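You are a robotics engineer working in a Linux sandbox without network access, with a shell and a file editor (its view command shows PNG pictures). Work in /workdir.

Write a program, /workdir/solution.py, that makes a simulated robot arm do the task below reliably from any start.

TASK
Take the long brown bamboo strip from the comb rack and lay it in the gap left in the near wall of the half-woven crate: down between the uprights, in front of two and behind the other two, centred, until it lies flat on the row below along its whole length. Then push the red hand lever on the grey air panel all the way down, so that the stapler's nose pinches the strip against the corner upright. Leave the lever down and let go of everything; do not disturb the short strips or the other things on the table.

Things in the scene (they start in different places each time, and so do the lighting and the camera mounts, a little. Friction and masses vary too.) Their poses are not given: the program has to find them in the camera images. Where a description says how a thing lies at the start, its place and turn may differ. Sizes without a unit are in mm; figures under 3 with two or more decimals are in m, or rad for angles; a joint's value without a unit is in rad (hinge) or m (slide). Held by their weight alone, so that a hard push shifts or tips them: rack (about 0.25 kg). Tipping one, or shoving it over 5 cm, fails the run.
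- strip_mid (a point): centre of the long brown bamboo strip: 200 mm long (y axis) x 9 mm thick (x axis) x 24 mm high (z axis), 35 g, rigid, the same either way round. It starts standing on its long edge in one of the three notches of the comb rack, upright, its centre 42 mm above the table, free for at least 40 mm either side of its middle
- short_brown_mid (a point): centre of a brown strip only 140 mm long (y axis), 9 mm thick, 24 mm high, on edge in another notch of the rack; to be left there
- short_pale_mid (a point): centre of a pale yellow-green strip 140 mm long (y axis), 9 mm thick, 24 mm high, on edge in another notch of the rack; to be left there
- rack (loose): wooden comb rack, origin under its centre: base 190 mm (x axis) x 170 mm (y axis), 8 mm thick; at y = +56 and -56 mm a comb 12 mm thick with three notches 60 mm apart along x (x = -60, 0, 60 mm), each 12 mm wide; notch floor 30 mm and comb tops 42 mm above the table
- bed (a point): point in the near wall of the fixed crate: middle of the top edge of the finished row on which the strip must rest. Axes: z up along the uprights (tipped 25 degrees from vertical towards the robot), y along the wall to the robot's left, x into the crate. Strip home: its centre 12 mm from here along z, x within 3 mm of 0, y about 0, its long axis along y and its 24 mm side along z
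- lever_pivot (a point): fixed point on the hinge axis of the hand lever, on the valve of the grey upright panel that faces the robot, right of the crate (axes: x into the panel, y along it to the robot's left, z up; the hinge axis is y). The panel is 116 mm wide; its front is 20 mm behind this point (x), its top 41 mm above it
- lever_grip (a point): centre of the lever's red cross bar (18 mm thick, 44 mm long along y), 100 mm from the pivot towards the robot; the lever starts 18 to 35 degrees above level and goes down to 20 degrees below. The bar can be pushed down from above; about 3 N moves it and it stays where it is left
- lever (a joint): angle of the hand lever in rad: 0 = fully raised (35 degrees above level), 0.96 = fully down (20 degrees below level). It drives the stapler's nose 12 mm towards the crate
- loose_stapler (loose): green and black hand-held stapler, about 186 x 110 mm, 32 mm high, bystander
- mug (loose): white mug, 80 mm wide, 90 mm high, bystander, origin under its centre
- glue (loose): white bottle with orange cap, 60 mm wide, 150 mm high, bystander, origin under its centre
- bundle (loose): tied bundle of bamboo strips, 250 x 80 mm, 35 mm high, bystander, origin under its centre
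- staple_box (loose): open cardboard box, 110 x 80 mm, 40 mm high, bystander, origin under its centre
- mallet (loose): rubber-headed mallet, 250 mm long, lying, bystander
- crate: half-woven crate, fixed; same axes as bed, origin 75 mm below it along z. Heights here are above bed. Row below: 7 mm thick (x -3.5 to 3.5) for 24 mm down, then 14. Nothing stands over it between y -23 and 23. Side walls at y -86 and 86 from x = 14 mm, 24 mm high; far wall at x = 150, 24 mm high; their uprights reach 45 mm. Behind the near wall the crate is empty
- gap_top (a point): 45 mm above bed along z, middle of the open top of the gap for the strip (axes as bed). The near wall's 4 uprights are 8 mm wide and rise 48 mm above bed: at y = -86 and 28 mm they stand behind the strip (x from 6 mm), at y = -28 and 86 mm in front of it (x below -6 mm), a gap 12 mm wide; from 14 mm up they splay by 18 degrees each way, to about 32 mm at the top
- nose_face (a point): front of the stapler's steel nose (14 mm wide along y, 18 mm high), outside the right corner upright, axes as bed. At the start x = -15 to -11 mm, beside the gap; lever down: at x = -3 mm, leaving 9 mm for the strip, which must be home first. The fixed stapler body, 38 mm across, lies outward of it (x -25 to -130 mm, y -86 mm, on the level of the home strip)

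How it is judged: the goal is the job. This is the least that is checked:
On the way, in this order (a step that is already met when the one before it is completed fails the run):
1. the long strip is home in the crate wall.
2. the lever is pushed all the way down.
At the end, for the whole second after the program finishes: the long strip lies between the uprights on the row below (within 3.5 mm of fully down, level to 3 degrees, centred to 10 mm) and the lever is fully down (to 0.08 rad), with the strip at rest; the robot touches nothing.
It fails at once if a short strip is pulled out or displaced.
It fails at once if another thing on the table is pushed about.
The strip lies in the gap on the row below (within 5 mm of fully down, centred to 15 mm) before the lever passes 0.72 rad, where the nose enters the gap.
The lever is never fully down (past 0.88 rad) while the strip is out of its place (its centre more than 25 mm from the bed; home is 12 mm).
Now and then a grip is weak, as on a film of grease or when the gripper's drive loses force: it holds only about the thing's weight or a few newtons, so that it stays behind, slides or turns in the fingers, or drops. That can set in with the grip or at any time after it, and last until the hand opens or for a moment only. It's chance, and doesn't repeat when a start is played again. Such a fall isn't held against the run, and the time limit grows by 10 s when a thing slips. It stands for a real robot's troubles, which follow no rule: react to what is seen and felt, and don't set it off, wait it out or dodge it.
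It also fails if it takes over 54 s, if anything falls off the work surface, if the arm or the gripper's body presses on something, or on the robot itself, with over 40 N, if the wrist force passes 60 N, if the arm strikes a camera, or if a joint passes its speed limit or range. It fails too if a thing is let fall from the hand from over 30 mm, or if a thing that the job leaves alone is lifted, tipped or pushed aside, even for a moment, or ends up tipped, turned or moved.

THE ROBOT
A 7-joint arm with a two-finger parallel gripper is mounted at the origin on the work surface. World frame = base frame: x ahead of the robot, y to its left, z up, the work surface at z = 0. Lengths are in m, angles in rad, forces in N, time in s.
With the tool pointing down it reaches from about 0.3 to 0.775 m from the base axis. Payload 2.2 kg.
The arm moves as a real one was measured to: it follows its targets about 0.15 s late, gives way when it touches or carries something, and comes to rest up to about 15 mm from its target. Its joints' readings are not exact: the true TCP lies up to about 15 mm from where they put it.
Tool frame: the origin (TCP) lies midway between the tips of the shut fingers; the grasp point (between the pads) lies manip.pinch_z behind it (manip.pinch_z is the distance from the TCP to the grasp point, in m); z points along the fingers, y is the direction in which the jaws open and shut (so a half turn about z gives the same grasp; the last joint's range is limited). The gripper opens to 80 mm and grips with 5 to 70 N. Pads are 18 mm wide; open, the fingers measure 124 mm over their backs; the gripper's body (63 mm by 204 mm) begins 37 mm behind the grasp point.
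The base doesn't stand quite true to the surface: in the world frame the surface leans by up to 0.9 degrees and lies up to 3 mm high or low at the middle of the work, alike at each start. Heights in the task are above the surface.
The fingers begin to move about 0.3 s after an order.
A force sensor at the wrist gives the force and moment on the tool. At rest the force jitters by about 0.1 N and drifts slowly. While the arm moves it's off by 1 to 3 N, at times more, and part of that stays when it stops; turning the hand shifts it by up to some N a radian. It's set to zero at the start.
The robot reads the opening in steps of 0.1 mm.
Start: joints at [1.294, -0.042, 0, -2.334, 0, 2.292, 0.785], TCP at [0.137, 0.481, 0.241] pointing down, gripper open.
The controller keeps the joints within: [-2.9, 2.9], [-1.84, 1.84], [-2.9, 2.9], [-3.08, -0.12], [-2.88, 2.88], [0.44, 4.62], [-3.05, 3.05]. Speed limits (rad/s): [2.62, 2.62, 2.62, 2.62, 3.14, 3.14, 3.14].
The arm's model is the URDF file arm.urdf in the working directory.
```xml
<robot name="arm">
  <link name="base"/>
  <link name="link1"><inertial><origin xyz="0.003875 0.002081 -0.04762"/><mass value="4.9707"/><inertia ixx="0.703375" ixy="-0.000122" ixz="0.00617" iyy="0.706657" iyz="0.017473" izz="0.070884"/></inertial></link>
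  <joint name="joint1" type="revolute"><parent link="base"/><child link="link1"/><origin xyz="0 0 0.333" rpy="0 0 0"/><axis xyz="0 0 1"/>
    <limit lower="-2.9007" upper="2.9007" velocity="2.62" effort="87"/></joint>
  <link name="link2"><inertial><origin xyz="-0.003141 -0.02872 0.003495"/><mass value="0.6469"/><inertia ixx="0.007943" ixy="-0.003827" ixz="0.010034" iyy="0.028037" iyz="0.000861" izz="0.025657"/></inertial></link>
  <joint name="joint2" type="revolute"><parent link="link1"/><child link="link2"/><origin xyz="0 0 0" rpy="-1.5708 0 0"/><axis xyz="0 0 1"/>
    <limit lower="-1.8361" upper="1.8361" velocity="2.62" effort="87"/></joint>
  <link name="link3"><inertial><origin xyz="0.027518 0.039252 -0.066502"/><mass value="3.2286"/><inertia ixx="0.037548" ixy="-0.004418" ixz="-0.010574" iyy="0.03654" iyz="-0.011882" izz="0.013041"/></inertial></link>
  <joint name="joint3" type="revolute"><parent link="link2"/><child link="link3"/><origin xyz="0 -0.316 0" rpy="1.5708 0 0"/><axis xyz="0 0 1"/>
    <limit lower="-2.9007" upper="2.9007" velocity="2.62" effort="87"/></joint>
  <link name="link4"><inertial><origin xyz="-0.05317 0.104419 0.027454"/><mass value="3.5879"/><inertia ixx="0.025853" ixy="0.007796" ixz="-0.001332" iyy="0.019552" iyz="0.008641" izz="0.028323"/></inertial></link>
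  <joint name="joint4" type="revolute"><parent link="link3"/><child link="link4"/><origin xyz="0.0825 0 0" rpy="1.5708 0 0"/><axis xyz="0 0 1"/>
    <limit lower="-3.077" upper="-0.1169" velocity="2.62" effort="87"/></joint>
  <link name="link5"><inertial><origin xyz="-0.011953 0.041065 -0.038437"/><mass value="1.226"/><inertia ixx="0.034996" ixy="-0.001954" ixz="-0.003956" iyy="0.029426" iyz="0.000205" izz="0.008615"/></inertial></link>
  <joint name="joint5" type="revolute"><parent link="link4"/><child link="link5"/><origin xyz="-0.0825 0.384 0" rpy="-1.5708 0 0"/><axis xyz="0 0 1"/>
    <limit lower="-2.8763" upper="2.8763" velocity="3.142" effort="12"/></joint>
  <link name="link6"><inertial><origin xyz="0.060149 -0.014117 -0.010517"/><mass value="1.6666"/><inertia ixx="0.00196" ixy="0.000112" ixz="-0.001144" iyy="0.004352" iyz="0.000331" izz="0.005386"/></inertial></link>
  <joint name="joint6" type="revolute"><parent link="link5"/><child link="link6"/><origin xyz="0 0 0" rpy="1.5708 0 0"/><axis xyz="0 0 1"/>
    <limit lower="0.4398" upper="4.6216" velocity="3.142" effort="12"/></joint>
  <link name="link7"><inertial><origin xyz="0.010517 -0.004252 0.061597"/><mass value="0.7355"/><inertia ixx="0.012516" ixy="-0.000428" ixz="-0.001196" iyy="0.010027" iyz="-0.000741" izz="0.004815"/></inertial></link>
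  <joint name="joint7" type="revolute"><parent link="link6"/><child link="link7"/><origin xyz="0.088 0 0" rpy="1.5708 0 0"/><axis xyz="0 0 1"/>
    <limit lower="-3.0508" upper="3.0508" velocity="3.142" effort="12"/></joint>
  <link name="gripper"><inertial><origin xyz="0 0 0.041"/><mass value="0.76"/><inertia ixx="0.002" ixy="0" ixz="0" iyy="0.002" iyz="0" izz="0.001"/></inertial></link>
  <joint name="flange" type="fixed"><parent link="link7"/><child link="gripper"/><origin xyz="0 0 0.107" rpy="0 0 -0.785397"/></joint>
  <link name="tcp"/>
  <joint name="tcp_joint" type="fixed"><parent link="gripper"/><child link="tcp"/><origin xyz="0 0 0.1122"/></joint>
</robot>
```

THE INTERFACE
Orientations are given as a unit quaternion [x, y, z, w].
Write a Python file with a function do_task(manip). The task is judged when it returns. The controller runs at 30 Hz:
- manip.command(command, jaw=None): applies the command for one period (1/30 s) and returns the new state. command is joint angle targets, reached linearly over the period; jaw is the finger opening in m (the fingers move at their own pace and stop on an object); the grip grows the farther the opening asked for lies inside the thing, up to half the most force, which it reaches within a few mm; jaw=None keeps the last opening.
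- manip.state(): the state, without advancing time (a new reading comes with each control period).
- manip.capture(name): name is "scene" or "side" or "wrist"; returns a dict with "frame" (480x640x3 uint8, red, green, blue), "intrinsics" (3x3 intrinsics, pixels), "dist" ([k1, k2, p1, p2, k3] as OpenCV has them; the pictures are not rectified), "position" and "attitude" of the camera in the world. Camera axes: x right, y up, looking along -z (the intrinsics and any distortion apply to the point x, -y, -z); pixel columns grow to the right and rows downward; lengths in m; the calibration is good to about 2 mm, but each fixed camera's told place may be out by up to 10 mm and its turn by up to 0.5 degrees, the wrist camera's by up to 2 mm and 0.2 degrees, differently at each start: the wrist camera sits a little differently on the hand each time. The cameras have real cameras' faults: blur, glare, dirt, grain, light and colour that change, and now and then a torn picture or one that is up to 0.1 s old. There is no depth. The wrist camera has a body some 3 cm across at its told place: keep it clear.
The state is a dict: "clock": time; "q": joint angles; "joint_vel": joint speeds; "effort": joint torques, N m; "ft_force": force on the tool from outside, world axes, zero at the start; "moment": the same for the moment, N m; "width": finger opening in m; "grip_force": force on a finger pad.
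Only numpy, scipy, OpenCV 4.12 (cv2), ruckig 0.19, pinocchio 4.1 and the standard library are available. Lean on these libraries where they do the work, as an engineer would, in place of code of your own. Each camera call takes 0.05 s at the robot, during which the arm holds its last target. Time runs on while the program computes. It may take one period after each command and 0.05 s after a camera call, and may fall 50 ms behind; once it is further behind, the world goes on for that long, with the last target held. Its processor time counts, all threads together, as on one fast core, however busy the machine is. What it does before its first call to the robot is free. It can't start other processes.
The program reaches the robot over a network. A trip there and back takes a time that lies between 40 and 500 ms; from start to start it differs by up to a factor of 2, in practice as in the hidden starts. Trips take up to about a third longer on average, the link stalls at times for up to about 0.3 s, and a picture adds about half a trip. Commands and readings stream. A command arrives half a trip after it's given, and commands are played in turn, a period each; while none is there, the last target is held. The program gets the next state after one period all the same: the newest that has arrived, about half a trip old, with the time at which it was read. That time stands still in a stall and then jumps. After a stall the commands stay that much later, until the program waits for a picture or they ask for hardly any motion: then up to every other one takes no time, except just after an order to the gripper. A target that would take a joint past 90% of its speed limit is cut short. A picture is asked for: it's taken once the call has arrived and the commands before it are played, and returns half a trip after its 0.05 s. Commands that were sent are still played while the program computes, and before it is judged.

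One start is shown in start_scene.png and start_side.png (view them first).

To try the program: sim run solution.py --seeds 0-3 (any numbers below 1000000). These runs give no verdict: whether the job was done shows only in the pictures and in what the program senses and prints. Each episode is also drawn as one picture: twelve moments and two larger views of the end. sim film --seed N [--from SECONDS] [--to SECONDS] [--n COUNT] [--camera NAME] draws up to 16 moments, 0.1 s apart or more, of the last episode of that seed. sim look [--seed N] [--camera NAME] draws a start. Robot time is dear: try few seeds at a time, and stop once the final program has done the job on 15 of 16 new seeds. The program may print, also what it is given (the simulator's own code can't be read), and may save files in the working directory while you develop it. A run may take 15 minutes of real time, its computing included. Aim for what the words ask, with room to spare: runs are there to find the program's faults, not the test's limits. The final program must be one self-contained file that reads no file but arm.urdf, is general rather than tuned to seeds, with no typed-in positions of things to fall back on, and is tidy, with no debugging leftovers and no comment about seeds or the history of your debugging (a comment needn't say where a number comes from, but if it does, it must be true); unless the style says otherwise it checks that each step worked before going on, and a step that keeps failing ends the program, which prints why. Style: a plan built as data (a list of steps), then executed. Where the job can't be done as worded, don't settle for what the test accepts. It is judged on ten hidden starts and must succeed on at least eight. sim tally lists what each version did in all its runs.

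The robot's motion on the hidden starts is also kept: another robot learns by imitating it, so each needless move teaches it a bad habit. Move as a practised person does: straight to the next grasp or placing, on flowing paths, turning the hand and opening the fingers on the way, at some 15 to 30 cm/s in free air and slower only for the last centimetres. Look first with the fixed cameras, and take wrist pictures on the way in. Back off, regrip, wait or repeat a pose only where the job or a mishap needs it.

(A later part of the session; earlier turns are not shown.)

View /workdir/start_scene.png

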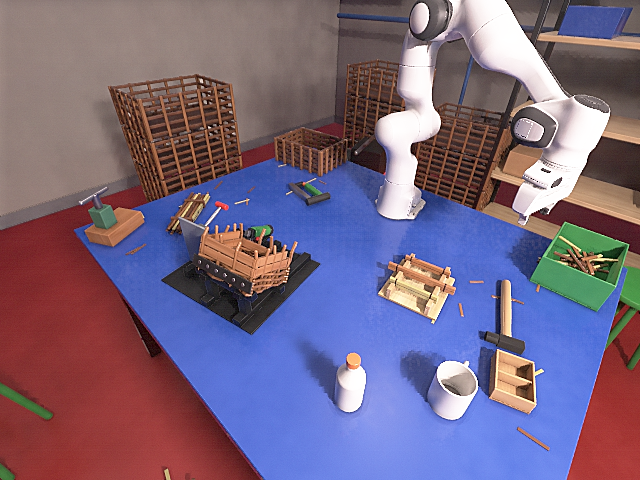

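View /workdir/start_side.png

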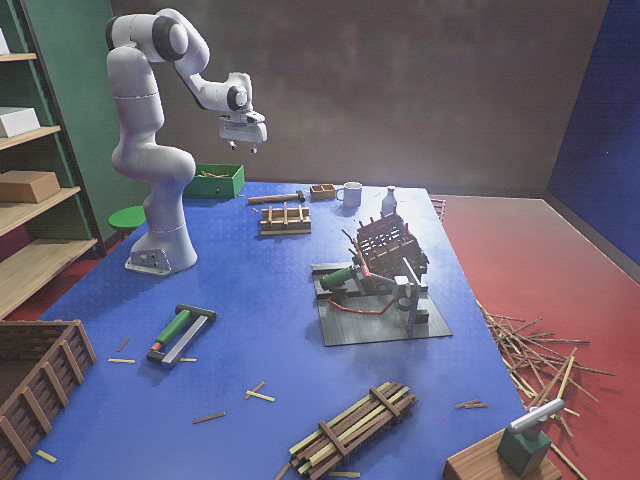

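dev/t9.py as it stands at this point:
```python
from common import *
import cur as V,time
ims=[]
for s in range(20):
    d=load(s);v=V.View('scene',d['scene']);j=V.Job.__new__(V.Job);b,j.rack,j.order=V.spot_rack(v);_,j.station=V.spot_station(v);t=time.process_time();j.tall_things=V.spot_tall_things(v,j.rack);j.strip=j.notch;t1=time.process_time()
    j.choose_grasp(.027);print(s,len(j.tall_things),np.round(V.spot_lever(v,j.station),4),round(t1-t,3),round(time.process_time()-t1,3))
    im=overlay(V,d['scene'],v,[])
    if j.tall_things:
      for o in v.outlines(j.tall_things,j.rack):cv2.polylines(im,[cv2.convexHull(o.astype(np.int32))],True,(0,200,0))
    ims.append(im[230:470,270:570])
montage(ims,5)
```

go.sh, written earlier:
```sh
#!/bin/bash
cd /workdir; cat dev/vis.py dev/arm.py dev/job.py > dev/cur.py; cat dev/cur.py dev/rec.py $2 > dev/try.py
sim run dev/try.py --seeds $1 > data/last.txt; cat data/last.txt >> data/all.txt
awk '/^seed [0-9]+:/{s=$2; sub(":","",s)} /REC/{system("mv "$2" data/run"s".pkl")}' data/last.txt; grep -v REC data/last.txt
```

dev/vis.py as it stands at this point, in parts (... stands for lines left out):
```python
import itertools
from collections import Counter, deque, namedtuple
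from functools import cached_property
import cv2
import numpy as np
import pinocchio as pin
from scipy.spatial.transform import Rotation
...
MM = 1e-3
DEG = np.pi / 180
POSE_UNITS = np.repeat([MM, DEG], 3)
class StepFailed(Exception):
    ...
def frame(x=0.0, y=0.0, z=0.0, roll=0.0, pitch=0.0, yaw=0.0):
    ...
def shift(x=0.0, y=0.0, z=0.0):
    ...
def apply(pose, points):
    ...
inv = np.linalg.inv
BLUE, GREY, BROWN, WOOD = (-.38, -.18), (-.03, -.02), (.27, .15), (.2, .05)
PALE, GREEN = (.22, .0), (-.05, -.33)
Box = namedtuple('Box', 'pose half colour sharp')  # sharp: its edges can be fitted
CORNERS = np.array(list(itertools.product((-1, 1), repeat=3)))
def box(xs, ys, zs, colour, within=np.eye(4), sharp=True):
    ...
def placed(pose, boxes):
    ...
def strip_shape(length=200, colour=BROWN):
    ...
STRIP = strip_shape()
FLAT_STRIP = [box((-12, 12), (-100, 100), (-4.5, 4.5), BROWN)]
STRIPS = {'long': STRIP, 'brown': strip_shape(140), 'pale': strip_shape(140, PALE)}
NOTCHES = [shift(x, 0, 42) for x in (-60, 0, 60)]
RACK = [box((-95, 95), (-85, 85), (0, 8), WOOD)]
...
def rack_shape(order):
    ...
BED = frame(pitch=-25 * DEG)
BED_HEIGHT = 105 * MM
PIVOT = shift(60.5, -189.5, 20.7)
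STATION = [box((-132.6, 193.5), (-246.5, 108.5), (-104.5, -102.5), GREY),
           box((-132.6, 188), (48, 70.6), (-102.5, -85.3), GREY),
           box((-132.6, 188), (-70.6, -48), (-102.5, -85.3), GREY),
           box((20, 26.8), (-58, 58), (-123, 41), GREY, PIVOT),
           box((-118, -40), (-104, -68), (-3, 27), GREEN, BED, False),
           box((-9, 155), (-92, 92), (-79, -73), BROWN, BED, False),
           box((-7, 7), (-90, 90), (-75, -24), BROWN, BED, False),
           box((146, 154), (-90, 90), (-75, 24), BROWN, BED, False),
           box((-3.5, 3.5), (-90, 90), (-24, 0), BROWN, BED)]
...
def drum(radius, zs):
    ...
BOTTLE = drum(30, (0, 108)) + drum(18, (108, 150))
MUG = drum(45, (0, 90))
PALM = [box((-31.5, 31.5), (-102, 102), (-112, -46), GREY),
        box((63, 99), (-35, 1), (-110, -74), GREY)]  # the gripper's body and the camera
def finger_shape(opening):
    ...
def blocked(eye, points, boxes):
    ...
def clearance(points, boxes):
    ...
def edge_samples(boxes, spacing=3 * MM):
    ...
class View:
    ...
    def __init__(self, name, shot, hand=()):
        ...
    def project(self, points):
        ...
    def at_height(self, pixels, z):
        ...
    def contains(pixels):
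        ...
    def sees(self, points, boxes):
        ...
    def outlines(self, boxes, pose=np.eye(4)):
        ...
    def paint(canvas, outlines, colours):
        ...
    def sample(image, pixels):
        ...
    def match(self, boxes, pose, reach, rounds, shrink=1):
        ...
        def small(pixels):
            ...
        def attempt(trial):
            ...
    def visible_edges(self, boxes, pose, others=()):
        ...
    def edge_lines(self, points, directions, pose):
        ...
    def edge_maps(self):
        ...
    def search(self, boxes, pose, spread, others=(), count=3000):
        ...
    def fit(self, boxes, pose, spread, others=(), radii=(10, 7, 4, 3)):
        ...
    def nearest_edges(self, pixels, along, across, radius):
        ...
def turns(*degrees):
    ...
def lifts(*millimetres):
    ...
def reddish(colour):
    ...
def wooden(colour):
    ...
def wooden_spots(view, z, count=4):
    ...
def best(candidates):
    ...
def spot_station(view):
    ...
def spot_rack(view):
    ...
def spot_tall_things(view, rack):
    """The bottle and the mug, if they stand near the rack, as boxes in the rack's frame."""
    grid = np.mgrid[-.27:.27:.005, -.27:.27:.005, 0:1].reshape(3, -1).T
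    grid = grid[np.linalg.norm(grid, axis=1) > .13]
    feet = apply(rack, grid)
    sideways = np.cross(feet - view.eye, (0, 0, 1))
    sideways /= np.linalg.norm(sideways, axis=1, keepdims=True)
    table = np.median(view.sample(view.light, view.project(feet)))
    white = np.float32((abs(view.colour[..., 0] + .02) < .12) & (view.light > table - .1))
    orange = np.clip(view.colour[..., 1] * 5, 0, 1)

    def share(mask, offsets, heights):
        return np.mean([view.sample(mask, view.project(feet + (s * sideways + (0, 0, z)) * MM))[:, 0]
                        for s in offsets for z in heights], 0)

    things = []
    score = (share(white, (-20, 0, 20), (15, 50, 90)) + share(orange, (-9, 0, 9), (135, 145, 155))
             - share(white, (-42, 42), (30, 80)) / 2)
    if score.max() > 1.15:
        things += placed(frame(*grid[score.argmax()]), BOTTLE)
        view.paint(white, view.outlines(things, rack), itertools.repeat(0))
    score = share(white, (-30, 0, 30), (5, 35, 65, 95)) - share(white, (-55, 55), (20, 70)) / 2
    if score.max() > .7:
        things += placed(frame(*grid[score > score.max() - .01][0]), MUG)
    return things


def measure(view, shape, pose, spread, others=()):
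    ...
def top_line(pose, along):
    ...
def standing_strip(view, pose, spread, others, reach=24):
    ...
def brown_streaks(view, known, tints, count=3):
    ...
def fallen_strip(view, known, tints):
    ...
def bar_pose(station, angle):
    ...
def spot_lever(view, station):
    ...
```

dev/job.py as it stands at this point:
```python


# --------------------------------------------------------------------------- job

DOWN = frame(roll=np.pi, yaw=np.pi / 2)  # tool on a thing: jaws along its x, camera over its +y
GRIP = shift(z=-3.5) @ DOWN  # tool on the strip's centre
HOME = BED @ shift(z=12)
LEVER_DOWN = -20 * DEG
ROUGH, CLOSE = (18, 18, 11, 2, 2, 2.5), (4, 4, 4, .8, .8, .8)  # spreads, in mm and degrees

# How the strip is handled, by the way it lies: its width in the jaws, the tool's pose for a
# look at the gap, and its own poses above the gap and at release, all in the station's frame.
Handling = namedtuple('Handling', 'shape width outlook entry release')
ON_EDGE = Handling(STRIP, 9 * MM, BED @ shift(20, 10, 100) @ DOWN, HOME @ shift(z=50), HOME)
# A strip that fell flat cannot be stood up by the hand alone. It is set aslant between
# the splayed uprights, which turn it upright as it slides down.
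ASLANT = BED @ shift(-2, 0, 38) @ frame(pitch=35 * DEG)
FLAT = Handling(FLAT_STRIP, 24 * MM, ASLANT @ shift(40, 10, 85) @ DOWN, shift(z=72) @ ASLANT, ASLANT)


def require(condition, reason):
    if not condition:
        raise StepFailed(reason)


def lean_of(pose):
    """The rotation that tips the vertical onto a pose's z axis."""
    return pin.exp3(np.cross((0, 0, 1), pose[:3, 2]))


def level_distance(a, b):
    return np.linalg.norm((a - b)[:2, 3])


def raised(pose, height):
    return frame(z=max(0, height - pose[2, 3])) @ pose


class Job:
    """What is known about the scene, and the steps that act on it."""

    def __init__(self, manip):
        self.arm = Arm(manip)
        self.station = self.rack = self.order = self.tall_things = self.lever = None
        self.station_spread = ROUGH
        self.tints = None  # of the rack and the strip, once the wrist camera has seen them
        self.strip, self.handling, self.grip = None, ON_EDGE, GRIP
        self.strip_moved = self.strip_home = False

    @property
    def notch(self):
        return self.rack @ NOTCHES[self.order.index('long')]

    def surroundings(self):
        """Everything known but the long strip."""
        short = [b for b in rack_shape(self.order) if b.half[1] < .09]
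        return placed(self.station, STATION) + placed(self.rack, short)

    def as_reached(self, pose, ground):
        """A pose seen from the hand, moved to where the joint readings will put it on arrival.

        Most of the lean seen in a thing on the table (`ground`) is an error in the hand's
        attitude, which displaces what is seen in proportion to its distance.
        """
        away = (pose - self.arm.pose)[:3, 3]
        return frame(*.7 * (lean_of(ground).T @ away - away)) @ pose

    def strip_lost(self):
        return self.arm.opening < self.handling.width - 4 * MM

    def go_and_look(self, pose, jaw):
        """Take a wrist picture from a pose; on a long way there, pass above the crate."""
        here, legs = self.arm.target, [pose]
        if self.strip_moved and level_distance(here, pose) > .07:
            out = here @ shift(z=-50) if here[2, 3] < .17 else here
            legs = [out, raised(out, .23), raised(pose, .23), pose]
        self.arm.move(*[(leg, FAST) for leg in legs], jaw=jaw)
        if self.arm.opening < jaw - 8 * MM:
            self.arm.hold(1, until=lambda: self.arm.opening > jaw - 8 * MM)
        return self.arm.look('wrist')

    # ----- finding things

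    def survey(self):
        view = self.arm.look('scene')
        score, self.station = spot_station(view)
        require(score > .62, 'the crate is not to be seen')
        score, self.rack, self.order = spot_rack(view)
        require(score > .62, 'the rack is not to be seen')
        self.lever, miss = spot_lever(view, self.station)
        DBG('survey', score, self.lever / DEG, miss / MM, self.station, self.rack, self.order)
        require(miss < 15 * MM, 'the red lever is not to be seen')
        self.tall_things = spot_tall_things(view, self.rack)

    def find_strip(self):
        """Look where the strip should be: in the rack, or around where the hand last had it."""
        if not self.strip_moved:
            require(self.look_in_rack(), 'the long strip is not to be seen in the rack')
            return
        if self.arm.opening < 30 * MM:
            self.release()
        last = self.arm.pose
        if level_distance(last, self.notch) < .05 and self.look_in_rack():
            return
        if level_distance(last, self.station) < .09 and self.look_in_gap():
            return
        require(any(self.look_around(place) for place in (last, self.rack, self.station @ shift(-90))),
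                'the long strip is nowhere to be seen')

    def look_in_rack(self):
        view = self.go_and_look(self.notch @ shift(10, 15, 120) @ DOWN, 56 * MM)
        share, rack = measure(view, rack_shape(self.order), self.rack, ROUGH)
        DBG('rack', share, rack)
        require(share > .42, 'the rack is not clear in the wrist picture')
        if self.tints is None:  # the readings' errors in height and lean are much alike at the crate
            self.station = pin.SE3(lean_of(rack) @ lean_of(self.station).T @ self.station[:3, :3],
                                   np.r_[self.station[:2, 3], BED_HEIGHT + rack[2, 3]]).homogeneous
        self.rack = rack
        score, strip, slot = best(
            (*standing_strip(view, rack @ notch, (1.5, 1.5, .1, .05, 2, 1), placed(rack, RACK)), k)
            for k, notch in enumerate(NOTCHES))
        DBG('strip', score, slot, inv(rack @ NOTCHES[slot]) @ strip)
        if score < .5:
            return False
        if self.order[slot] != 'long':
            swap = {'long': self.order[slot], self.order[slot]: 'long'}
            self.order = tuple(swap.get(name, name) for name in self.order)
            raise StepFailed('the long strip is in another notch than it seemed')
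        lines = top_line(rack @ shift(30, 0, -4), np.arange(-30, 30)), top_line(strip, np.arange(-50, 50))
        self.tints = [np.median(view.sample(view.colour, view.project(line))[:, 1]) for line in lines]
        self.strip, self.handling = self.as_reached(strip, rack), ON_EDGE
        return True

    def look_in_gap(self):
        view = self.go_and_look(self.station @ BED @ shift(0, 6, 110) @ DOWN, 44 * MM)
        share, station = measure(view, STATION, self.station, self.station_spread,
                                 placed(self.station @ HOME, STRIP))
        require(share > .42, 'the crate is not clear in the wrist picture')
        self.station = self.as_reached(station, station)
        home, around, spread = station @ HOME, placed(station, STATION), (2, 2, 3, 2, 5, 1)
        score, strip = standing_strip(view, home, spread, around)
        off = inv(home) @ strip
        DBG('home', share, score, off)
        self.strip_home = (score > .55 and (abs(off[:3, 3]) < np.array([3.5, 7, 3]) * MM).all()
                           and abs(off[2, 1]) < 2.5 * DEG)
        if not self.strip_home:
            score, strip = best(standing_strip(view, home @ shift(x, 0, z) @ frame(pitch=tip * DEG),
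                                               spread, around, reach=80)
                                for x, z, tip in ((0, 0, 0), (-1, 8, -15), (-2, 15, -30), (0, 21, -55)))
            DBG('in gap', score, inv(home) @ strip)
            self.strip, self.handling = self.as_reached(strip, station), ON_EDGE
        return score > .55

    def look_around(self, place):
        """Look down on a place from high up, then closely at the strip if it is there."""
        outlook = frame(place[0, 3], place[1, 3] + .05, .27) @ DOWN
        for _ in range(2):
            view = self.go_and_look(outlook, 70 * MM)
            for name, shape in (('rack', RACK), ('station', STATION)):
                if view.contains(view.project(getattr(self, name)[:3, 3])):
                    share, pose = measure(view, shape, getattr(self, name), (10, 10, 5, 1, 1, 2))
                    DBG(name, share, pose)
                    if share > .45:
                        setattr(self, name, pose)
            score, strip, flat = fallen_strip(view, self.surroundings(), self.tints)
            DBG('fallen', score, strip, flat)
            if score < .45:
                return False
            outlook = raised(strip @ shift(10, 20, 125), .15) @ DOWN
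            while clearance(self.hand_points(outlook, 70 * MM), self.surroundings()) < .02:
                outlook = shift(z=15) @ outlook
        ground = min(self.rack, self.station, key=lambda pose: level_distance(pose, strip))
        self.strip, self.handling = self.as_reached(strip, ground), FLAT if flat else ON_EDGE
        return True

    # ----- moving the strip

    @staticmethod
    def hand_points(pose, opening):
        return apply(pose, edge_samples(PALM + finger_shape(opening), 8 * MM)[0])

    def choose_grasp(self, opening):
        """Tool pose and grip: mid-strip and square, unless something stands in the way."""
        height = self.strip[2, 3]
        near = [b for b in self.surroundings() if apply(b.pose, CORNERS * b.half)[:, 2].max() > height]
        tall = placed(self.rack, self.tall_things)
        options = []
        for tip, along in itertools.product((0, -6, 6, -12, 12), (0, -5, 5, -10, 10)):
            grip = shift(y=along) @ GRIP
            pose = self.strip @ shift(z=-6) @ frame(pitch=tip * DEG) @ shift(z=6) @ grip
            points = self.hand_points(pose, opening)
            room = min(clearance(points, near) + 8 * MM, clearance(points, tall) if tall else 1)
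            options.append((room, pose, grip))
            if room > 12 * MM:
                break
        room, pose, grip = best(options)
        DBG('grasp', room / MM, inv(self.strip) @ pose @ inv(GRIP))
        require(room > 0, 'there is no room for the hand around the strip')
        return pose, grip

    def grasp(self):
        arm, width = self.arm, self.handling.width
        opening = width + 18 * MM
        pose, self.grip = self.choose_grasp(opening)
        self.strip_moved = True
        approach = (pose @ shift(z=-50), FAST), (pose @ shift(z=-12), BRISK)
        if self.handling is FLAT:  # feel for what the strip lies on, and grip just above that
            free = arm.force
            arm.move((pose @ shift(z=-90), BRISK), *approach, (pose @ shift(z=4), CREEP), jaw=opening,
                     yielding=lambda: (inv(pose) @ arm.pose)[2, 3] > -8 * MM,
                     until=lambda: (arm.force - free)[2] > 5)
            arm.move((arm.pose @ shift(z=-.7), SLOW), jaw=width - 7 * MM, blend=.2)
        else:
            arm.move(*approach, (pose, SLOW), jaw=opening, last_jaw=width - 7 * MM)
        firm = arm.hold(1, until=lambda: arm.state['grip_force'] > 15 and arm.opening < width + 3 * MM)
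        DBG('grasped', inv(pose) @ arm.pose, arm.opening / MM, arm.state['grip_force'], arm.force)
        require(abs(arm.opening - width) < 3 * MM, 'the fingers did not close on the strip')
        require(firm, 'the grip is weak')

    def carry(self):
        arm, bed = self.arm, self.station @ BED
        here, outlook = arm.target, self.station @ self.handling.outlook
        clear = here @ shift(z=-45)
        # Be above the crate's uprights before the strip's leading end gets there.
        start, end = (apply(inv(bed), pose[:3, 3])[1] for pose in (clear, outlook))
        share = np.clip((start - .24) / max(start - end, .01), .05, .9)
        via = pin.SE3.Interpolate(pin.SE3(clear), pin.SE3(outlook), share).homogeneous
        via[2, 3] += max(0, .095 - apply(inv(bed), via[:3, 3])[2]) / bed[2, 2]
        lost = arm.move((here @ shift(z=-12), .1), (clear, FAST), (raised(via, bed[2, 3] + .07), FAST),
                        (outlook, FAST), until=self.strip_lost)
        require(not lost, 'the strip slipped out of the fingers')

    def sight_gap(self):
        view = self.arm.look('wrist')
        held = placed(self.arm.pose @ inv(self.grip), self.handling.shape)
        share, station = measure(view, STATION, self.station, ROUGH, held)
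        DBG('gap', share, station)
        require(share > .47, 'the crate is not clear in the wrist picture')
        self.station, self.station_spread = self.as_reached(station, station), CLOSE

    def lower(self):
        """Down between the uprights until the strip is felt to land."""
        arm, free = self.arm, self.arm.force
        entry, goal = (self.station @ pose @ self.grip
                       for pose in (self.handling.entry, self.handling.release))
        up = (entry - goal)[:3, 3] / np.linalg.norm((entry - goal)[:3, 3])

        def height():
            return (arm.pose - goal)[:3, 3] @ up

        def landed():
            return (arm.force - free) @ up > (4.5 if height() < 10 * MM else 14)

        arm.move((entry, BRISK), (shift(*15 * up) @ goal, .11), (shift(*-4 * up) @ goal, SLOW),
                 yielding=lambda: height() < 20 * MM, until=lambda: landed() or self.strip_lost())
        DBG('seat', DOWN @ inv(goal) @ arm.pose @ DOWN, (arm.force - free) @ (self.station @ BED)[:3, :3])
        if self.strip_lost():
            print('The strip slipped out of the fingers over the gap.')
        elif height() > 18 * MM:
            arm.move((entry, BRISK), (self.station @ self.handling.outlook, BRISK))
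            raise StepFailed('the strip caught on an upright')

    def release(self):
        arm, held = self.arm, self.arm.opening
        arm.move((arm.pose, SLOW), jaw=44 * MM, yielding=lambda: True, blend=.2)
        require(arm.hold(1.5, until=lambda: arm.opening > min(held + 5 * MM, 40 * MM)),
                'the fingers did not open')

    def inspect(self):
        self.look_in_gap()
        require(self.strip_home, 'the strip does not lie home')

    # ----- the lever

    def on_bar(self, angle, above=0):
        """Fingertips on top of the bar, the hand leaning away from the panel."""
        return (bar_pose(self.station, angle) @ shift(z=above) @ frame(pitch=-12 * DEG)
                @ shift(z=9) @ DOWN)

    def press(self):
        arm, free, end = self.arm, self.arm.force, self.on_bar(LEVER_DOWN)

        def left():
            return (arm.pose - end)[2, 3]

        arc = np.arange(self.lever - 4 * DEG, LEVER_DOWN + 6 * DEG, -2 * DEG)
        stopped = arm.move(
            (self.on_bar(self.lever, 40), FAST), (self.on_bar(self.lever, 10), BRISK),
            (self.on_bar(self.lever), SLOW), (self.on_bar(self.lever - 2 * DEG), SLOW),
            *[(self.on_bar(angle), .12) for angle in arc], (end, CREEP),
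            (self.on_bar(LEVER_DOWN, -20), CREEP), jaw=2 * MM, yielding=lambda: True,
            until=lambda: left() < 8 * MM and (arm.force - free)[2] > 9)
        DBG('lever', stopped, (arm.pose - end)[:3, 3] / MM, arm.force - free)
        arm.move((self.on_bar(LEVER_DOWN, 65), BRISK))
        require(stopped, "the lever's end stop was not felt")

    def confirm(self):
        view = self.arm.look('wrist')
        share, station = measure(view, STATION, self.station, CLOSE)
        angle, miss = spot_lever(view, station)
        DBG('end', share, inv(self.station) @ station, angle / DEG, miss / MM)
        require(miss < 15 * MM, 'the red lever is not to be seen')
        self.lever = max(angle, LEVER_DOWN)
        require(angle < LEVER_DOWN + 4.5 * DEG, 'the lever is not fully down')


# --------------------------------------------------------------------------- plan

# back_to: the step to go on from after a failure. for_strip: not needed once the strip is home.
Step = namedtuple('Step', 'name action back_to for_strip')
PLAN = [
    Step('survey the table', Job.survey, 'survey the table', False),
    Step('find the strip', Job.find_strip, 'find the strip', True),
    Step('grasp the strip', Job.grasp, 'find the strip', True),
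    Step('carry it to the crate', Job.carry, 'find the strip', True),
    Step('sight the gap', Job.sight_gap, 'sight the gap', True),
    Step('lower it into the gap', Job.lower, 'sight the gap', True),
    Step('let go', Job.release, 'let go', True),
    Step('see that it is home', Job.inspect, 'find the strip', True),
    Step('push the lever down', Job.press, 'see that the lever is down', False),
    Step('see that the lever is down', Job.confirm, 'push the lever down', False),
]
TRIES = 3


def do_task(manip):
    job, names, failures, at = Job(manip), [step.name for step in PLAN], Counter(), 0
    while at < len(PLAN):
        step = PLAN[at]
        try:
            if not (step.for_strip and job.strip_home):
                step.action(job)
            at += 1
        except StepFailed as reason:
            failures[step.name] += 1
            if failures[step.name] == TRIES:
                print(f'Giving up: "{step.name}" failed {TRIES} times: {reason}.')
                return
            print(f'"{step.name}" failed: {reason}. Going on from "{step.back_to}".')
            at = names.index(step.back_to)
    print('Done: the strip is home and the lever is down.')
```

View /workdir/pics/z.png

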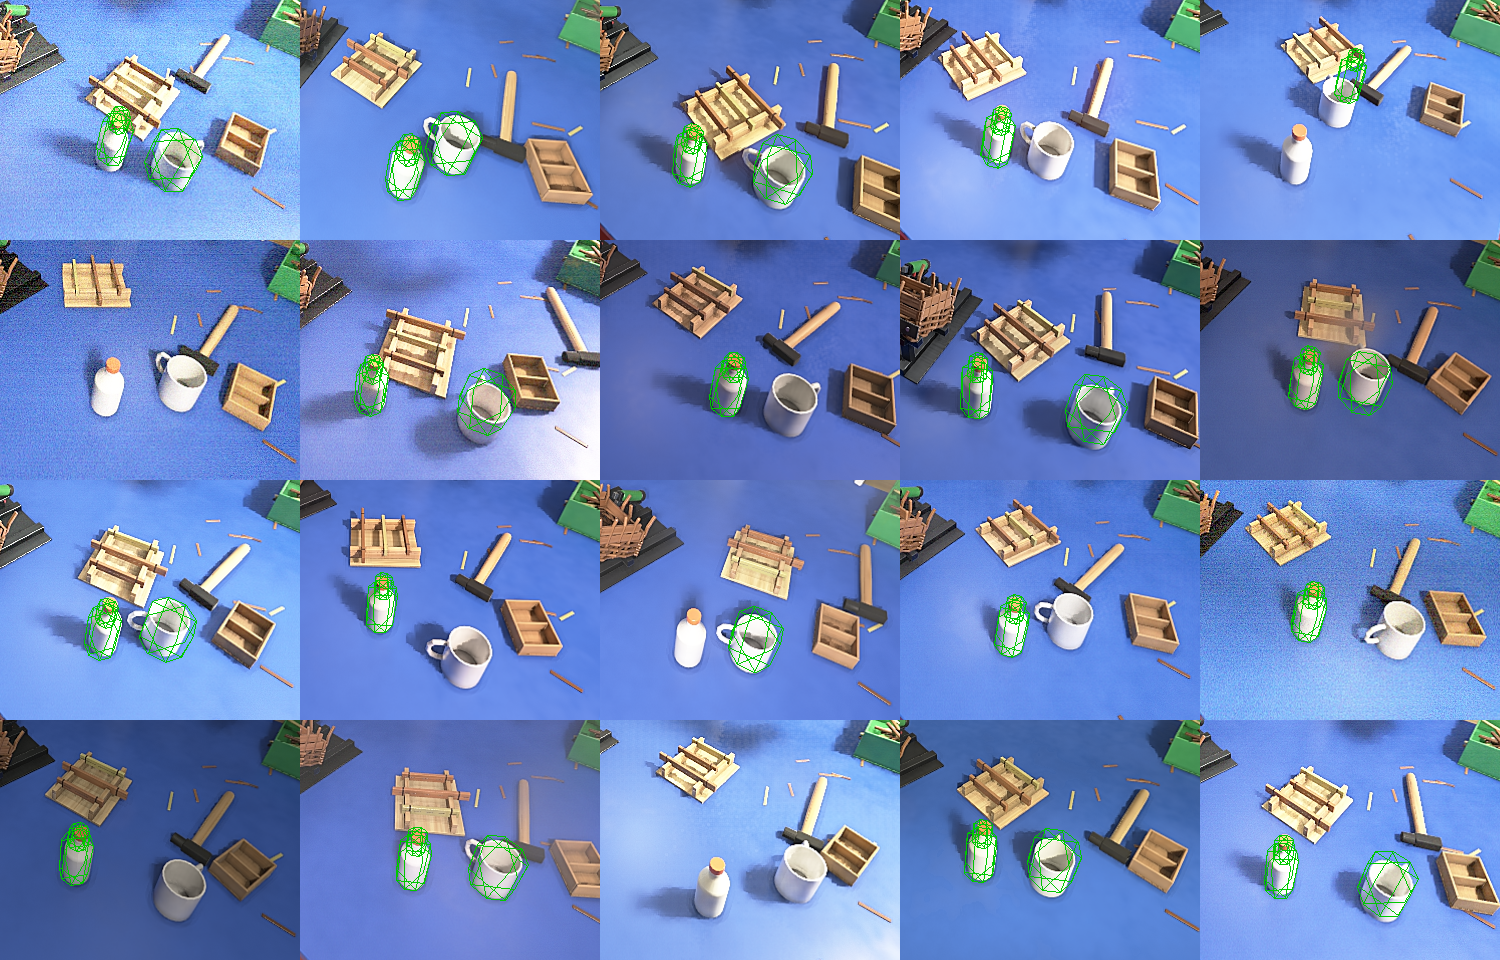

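```bash
cd /workdir/dev; python3 - <<'E'
s=open('vis.py').read()
s=s.replace('''    score = (share(white, (-20, 0, 20), (15, 50, 90)) + share(orange, (-9, 0, 9), (135, 145, 155))
             - share(white, (-42, 42), (30, 80)) / 2)
    if score.max() > 1.15:
        things += placed(frame(*grid[score.argmax()]), BOTTLE)''','''    score = (share(white, (-18, 0, 18), (-12, 45, 100)) + share(orange, (-9, 0, 9), (130, 142, 154))
             - share(white, (-44, 44), (30, 80)) / 2 - share(white, (0,), (-55,)) / 3)
    if score.max() > 1.25:
        things += placed(frame(*grid[score.argmax()]), BOTTLE)''').replace("grid[score > score.max() - .01][0]","np.median(grid[score > score.max() - .05], 0)").replace("np.clip(view.colour[..., 1] * 5, 0, 1)","np.clip(view.colour[..., 1] * 6, 0, 1)")
open('vis.py','w').write(s)
s=open('job.py').read()
s=s.replace("require(room > 0, 'there is no room for the hand around the strip')","# The real hand is rounder than its boxes.\n        require(room > -5 * MM, 'there is no room for the hand around the strip')")
open('job.py','w').write(s)
E
cat vis.py arm.py job.py dbg.py > cur.py; python3 t9.py | paste - - | cut -c1-70; ./go.sh 0,10,11,17
```

```text
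grasp 13.49 [0.0, -10.0, -0.0, 0.0, 0.0, 0.0]	0 12 [0.5236 0.0016] 0.0
grasp 23.01 [0.0, 0.0, -0.0, 0.0, 0.0, 0.0]	1 12 [0.4102 0.0026] 0.013
grasp 23.01 [0.0, -0.0, -0.0, 0.0, 0.0, 0.0]	2 12 [0.3578 0.0028] 0.01
grasp 23.01 [-0.0, -0.0, -0.0, 0.0, 0.0, 0.0]	3 8 [0.48   0.0002] 0.01
grasp 23.01 [-0.0, -0.0, -0.0, 0.0, 0.0, 0.0]	4 4 [0.6196 0.0022] 0.01
grasp 23.01 [0.0, 0.0, -0.0, -0.0, -0.0, 0.0]	5 0 [0.3927 0.0018] 0.01
grasp 23.01 [-0.0, -0.0, -0.0, 0.0, 0.0, 0.0]	6 12 [0.384  0.0004] 0.0
grasp 23.01 [0.0, -0.0, -0.0, 0.0, -0.0, 0.0]	7 8 [0.4189 0.0009] 0.01
grasp 23.01 [0.0, -0.0, -0.0, -0.0, -0.0, 0.0]	8 12 [0.5236 0.0006] 0.
grasp 23.01 [0.0, 0.0, -0.0, -0.0, -0.0, 0.0]	9 12 [0.3491 0.0023] 0.0
grasp 23.01 [0.0, -0.0, -0.0, 0.0, 0.0, 0.0]	10 12 [0.4538 0.0004] 0.0
grasp 23.01 [0.0, -0.0, -0.0, 0.0, -0.0, 0.0]	11 8 [0.3927 0.0006] 0.0
grasp 23.01 [0.0, -0.0, -0.0, 0.0, 0.0, 0.0]	12 4 [0.3229 0.0011] 0.01
grasp 23.01 [-0.0, -0.0, -0.0, 0.0, 0.0, 0.0]	13 8 [0.5934 0.0004] 0.0
grasp 23.01 [0.0, 0.0, -0.0, -0.0, -0.0, 0.0]	14 8 [0.3752 0.0016] 0.0
grasp 23.01 [0.0, 0.0, -0.0, -0.0, -0.0, 0.0]	15 8 [0.384  0.0023] 0.0
grasp 23.01 [0.0, -0.0, -0.0, 0.0, 0.0, 0.0]	16 12 [0.3578 0.0021] 0.0
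grasp 23.01 [0.0, -0.0, -0.0, 0.0, -0.0, 0.0]	17 0 [0.5672 0.0026] 0.0
grasp 23.01 [0.0, -0.0, -0.0, 0.0, 0.0, 0.0]	18 12 [0.3578 0.0028] 0.0
grasp 23.01 [-0.0, -0.0, -0.0, 0.0, 0.0, 0.0]	19 12 [0.4538 0.0006] 0.
seed 0: ran (14.95 s, 0.46 s of it while the program computed)
  : {'wrist_N': 14.4, 'joint_speed': 0.44}
    survey 0.84 30.0 1.55 [613.6, -8.7, 105.0, 0.0, -0.0, -13.5] [484.3, 342.9, 0.0, 0.0, -0.0, 0.0] ('brown', 'pale', 'long')
    rack 0.62 [518.2, 345.4, 16.1, 0.9, -2.1, -1.0]
    strip 0.75 2 [-0.2, -0.2, -0.0, -0.0, -0.7, 0.2]
    grasp 13.11 [0.0, -5.0, 0.0, 0.0, 0.0, 0.0]
    grasped [-0.1, -0.1, 1.4, 0.1, -0.1, -0.1] 8.78 35.03 [0.3, 0.6, 0.4]
    gap 0.72 [633.6, -6.4, 121.0, 1.0, -1.5, -13.6]
    seat [-0.8, 0.1, 1.0, 0.0, 0.1, -0.1] [-6.9, -1.7, 13.2]
    home 0.7 0.8 [-0.5, 1.1, 0.6, -0.6, -4.6, 0.1]
    lever True [-2.2, 0.3, -2.0] [-7.8, 2.5, 9.4]
    end 0.56 [0.7, -7.4, -2.8, -1.1, 0.2, 0.2] -23.0 0.72
    Done: the strip is home and the lever is down.
seed 10: ran (14.98 s, 0.43 s of it while the program computed)
  : {'wrist_N': 12.78, 'joint_speed': 0.3}
    survey 0.85 26.0 0.39 [677.9, -20.6, 105.0, 0.0, -0.0, -10.3] [503.5, 312.1, -0.0, 0.0, -0.0, 13.0] ('pale', 'long', 'brown')
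    rack 0.66 [525.1, 305.2, 15.0, 0.7, -2.4, 13.2]
    strip 0.76 1 [0.0, 7.3, -0.0, 0.0, -0.6, 0.0]
    grasp 19.93 [-0.0, 0.0, -0.0, 0.0, 0.0, 0.0]
    grasped [-0.2, 0.1, 1.3, 0.1, -0.1, -0.2] 8.78 35.03 [-0.1, -0.1, 0.8]
    gap 0.8 [686.3, -33.3, 118.7, 0.8, -1.5, -9.9]
    seat [1.0, 0.9, 1.5, -0.0, -0.1, -0.1] [-3.0, -1.2, 8.6]
    home 0.69 0.95 [-0.5, 1.8, 0.9, -0.9, -4.2, 0.1]
    lever True [-2.7, 0.5, -1.2] [-7.6, 2.2, 8.6]
    end 0.61 [0.2, -5.4, -5.0, -1.6, 0.3, -0.1] -22.5 0.73
    Done: the strip is home and the lever is down.
seed 11: ran (15.37 s, 0.42 s of it while the program computed)
  : {'wrist_N': 13.63, 'joint_speed': 0.61}
    survey 0.96 22.5 0.59 [543.5, -189.5, 105.0, 0.0, -0.0, -13.0] [475.6, 172.4, 0.0, 0.0, 0.0, -49.0] ('brown', 'pale', 'long')
    rack 0.63 [497.6, 175.3, 11.0, 2.0, -1.4, -49.2]
    strip 0.84 2 [-0.4, 3.1, -0.0, -0.0, -1.2, 0.0]
    grasp 20.62 [-0.0, -0.0, 0.0, 0.0, 0.0, 0.0]
    grasped [-0.7, -0.6, 2.6, 0.1, -0.1, -0.1] 8.78 34.94 [-0.1, 0.2, 0.0]
    gap 0.76 [554.8, -193.2, 117.2, -0.3, -1.8, -13.7]
    seat [-0.0, -0.1, -0.5, 0.1, 0.1, -0.1] [-5.3, -0.0, 14.6]
    home 0.73 0.93 [-0.3, -1.2, 0.3, -0.6, -4.5, -0.1]
    lever True [-2.0, 0.5, -4.6] [-5.6, 3.9, 8.4]
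    end 0.55 [2.7, -5.8, -6.6, -1.0, 1.5, -0.6] -22.0 1.88
    Done: the strip is home and the lever is down.
seed 17: ran (15.27 s, 0.34 s of it while the program computed)
  : {'wrist_N': 11.6, 'joint_speed': 0.37}
    survey 0.93 32.5 2.58 [599.7, -210.5, 105.0, 0.0, -0.0, -3.4] [414.7, 183.0, -0.0, 0.0, 0.0, -4.0] ('pale', 'brown', 'long')
    rack 0.64 [431.0, 184.2, 12.7, 1.5, -2.4, -4.4]
    strip 0.87 2 [-0.4, -0.1, -0.0, 0.0, -1.6, 0.0]
    grasp 19.27 [-0.0, -0.0, -0.0, 0.0, 0.0, 0.0]
    grasped [-0.2, 0.2, 2.0, 0.1, -0.1, -0.1] 8.89 17.7 [-2.0, 0.5, 2.5]
    gap 0.79 [595.7, -223.0, 118.2, -0.7, -1.6, -4.3]
    seat [-0.2, -0.4, 0.1, 0.1, 0.1, 0.0] [0.9, 0.0, 2.3]
    home 0.72 0.93 [-0.2, 1.8, 0.5, -1.0, -5.2, 0.0]
    lever True [-3.3, 0.5, -7.1] [-4.8, 3.3, 8.0]
    end 0.56 [-2.0, -3.3, -7.1, -0.9, 0.4, 0.5] -22.0 0.55
    Done: the strip is home and the lever is down.
seed 0 drawn, picture: /workdir/pics/film_36_0.png
seed 10 drawn, picture: /workdir/pics/film_36_10.png
seed 11 drawn, picture: /workdir/pics/film_36_11.png
seed 17 drawn, picture: /workdir/pics/film_36_17.png
4 run
```

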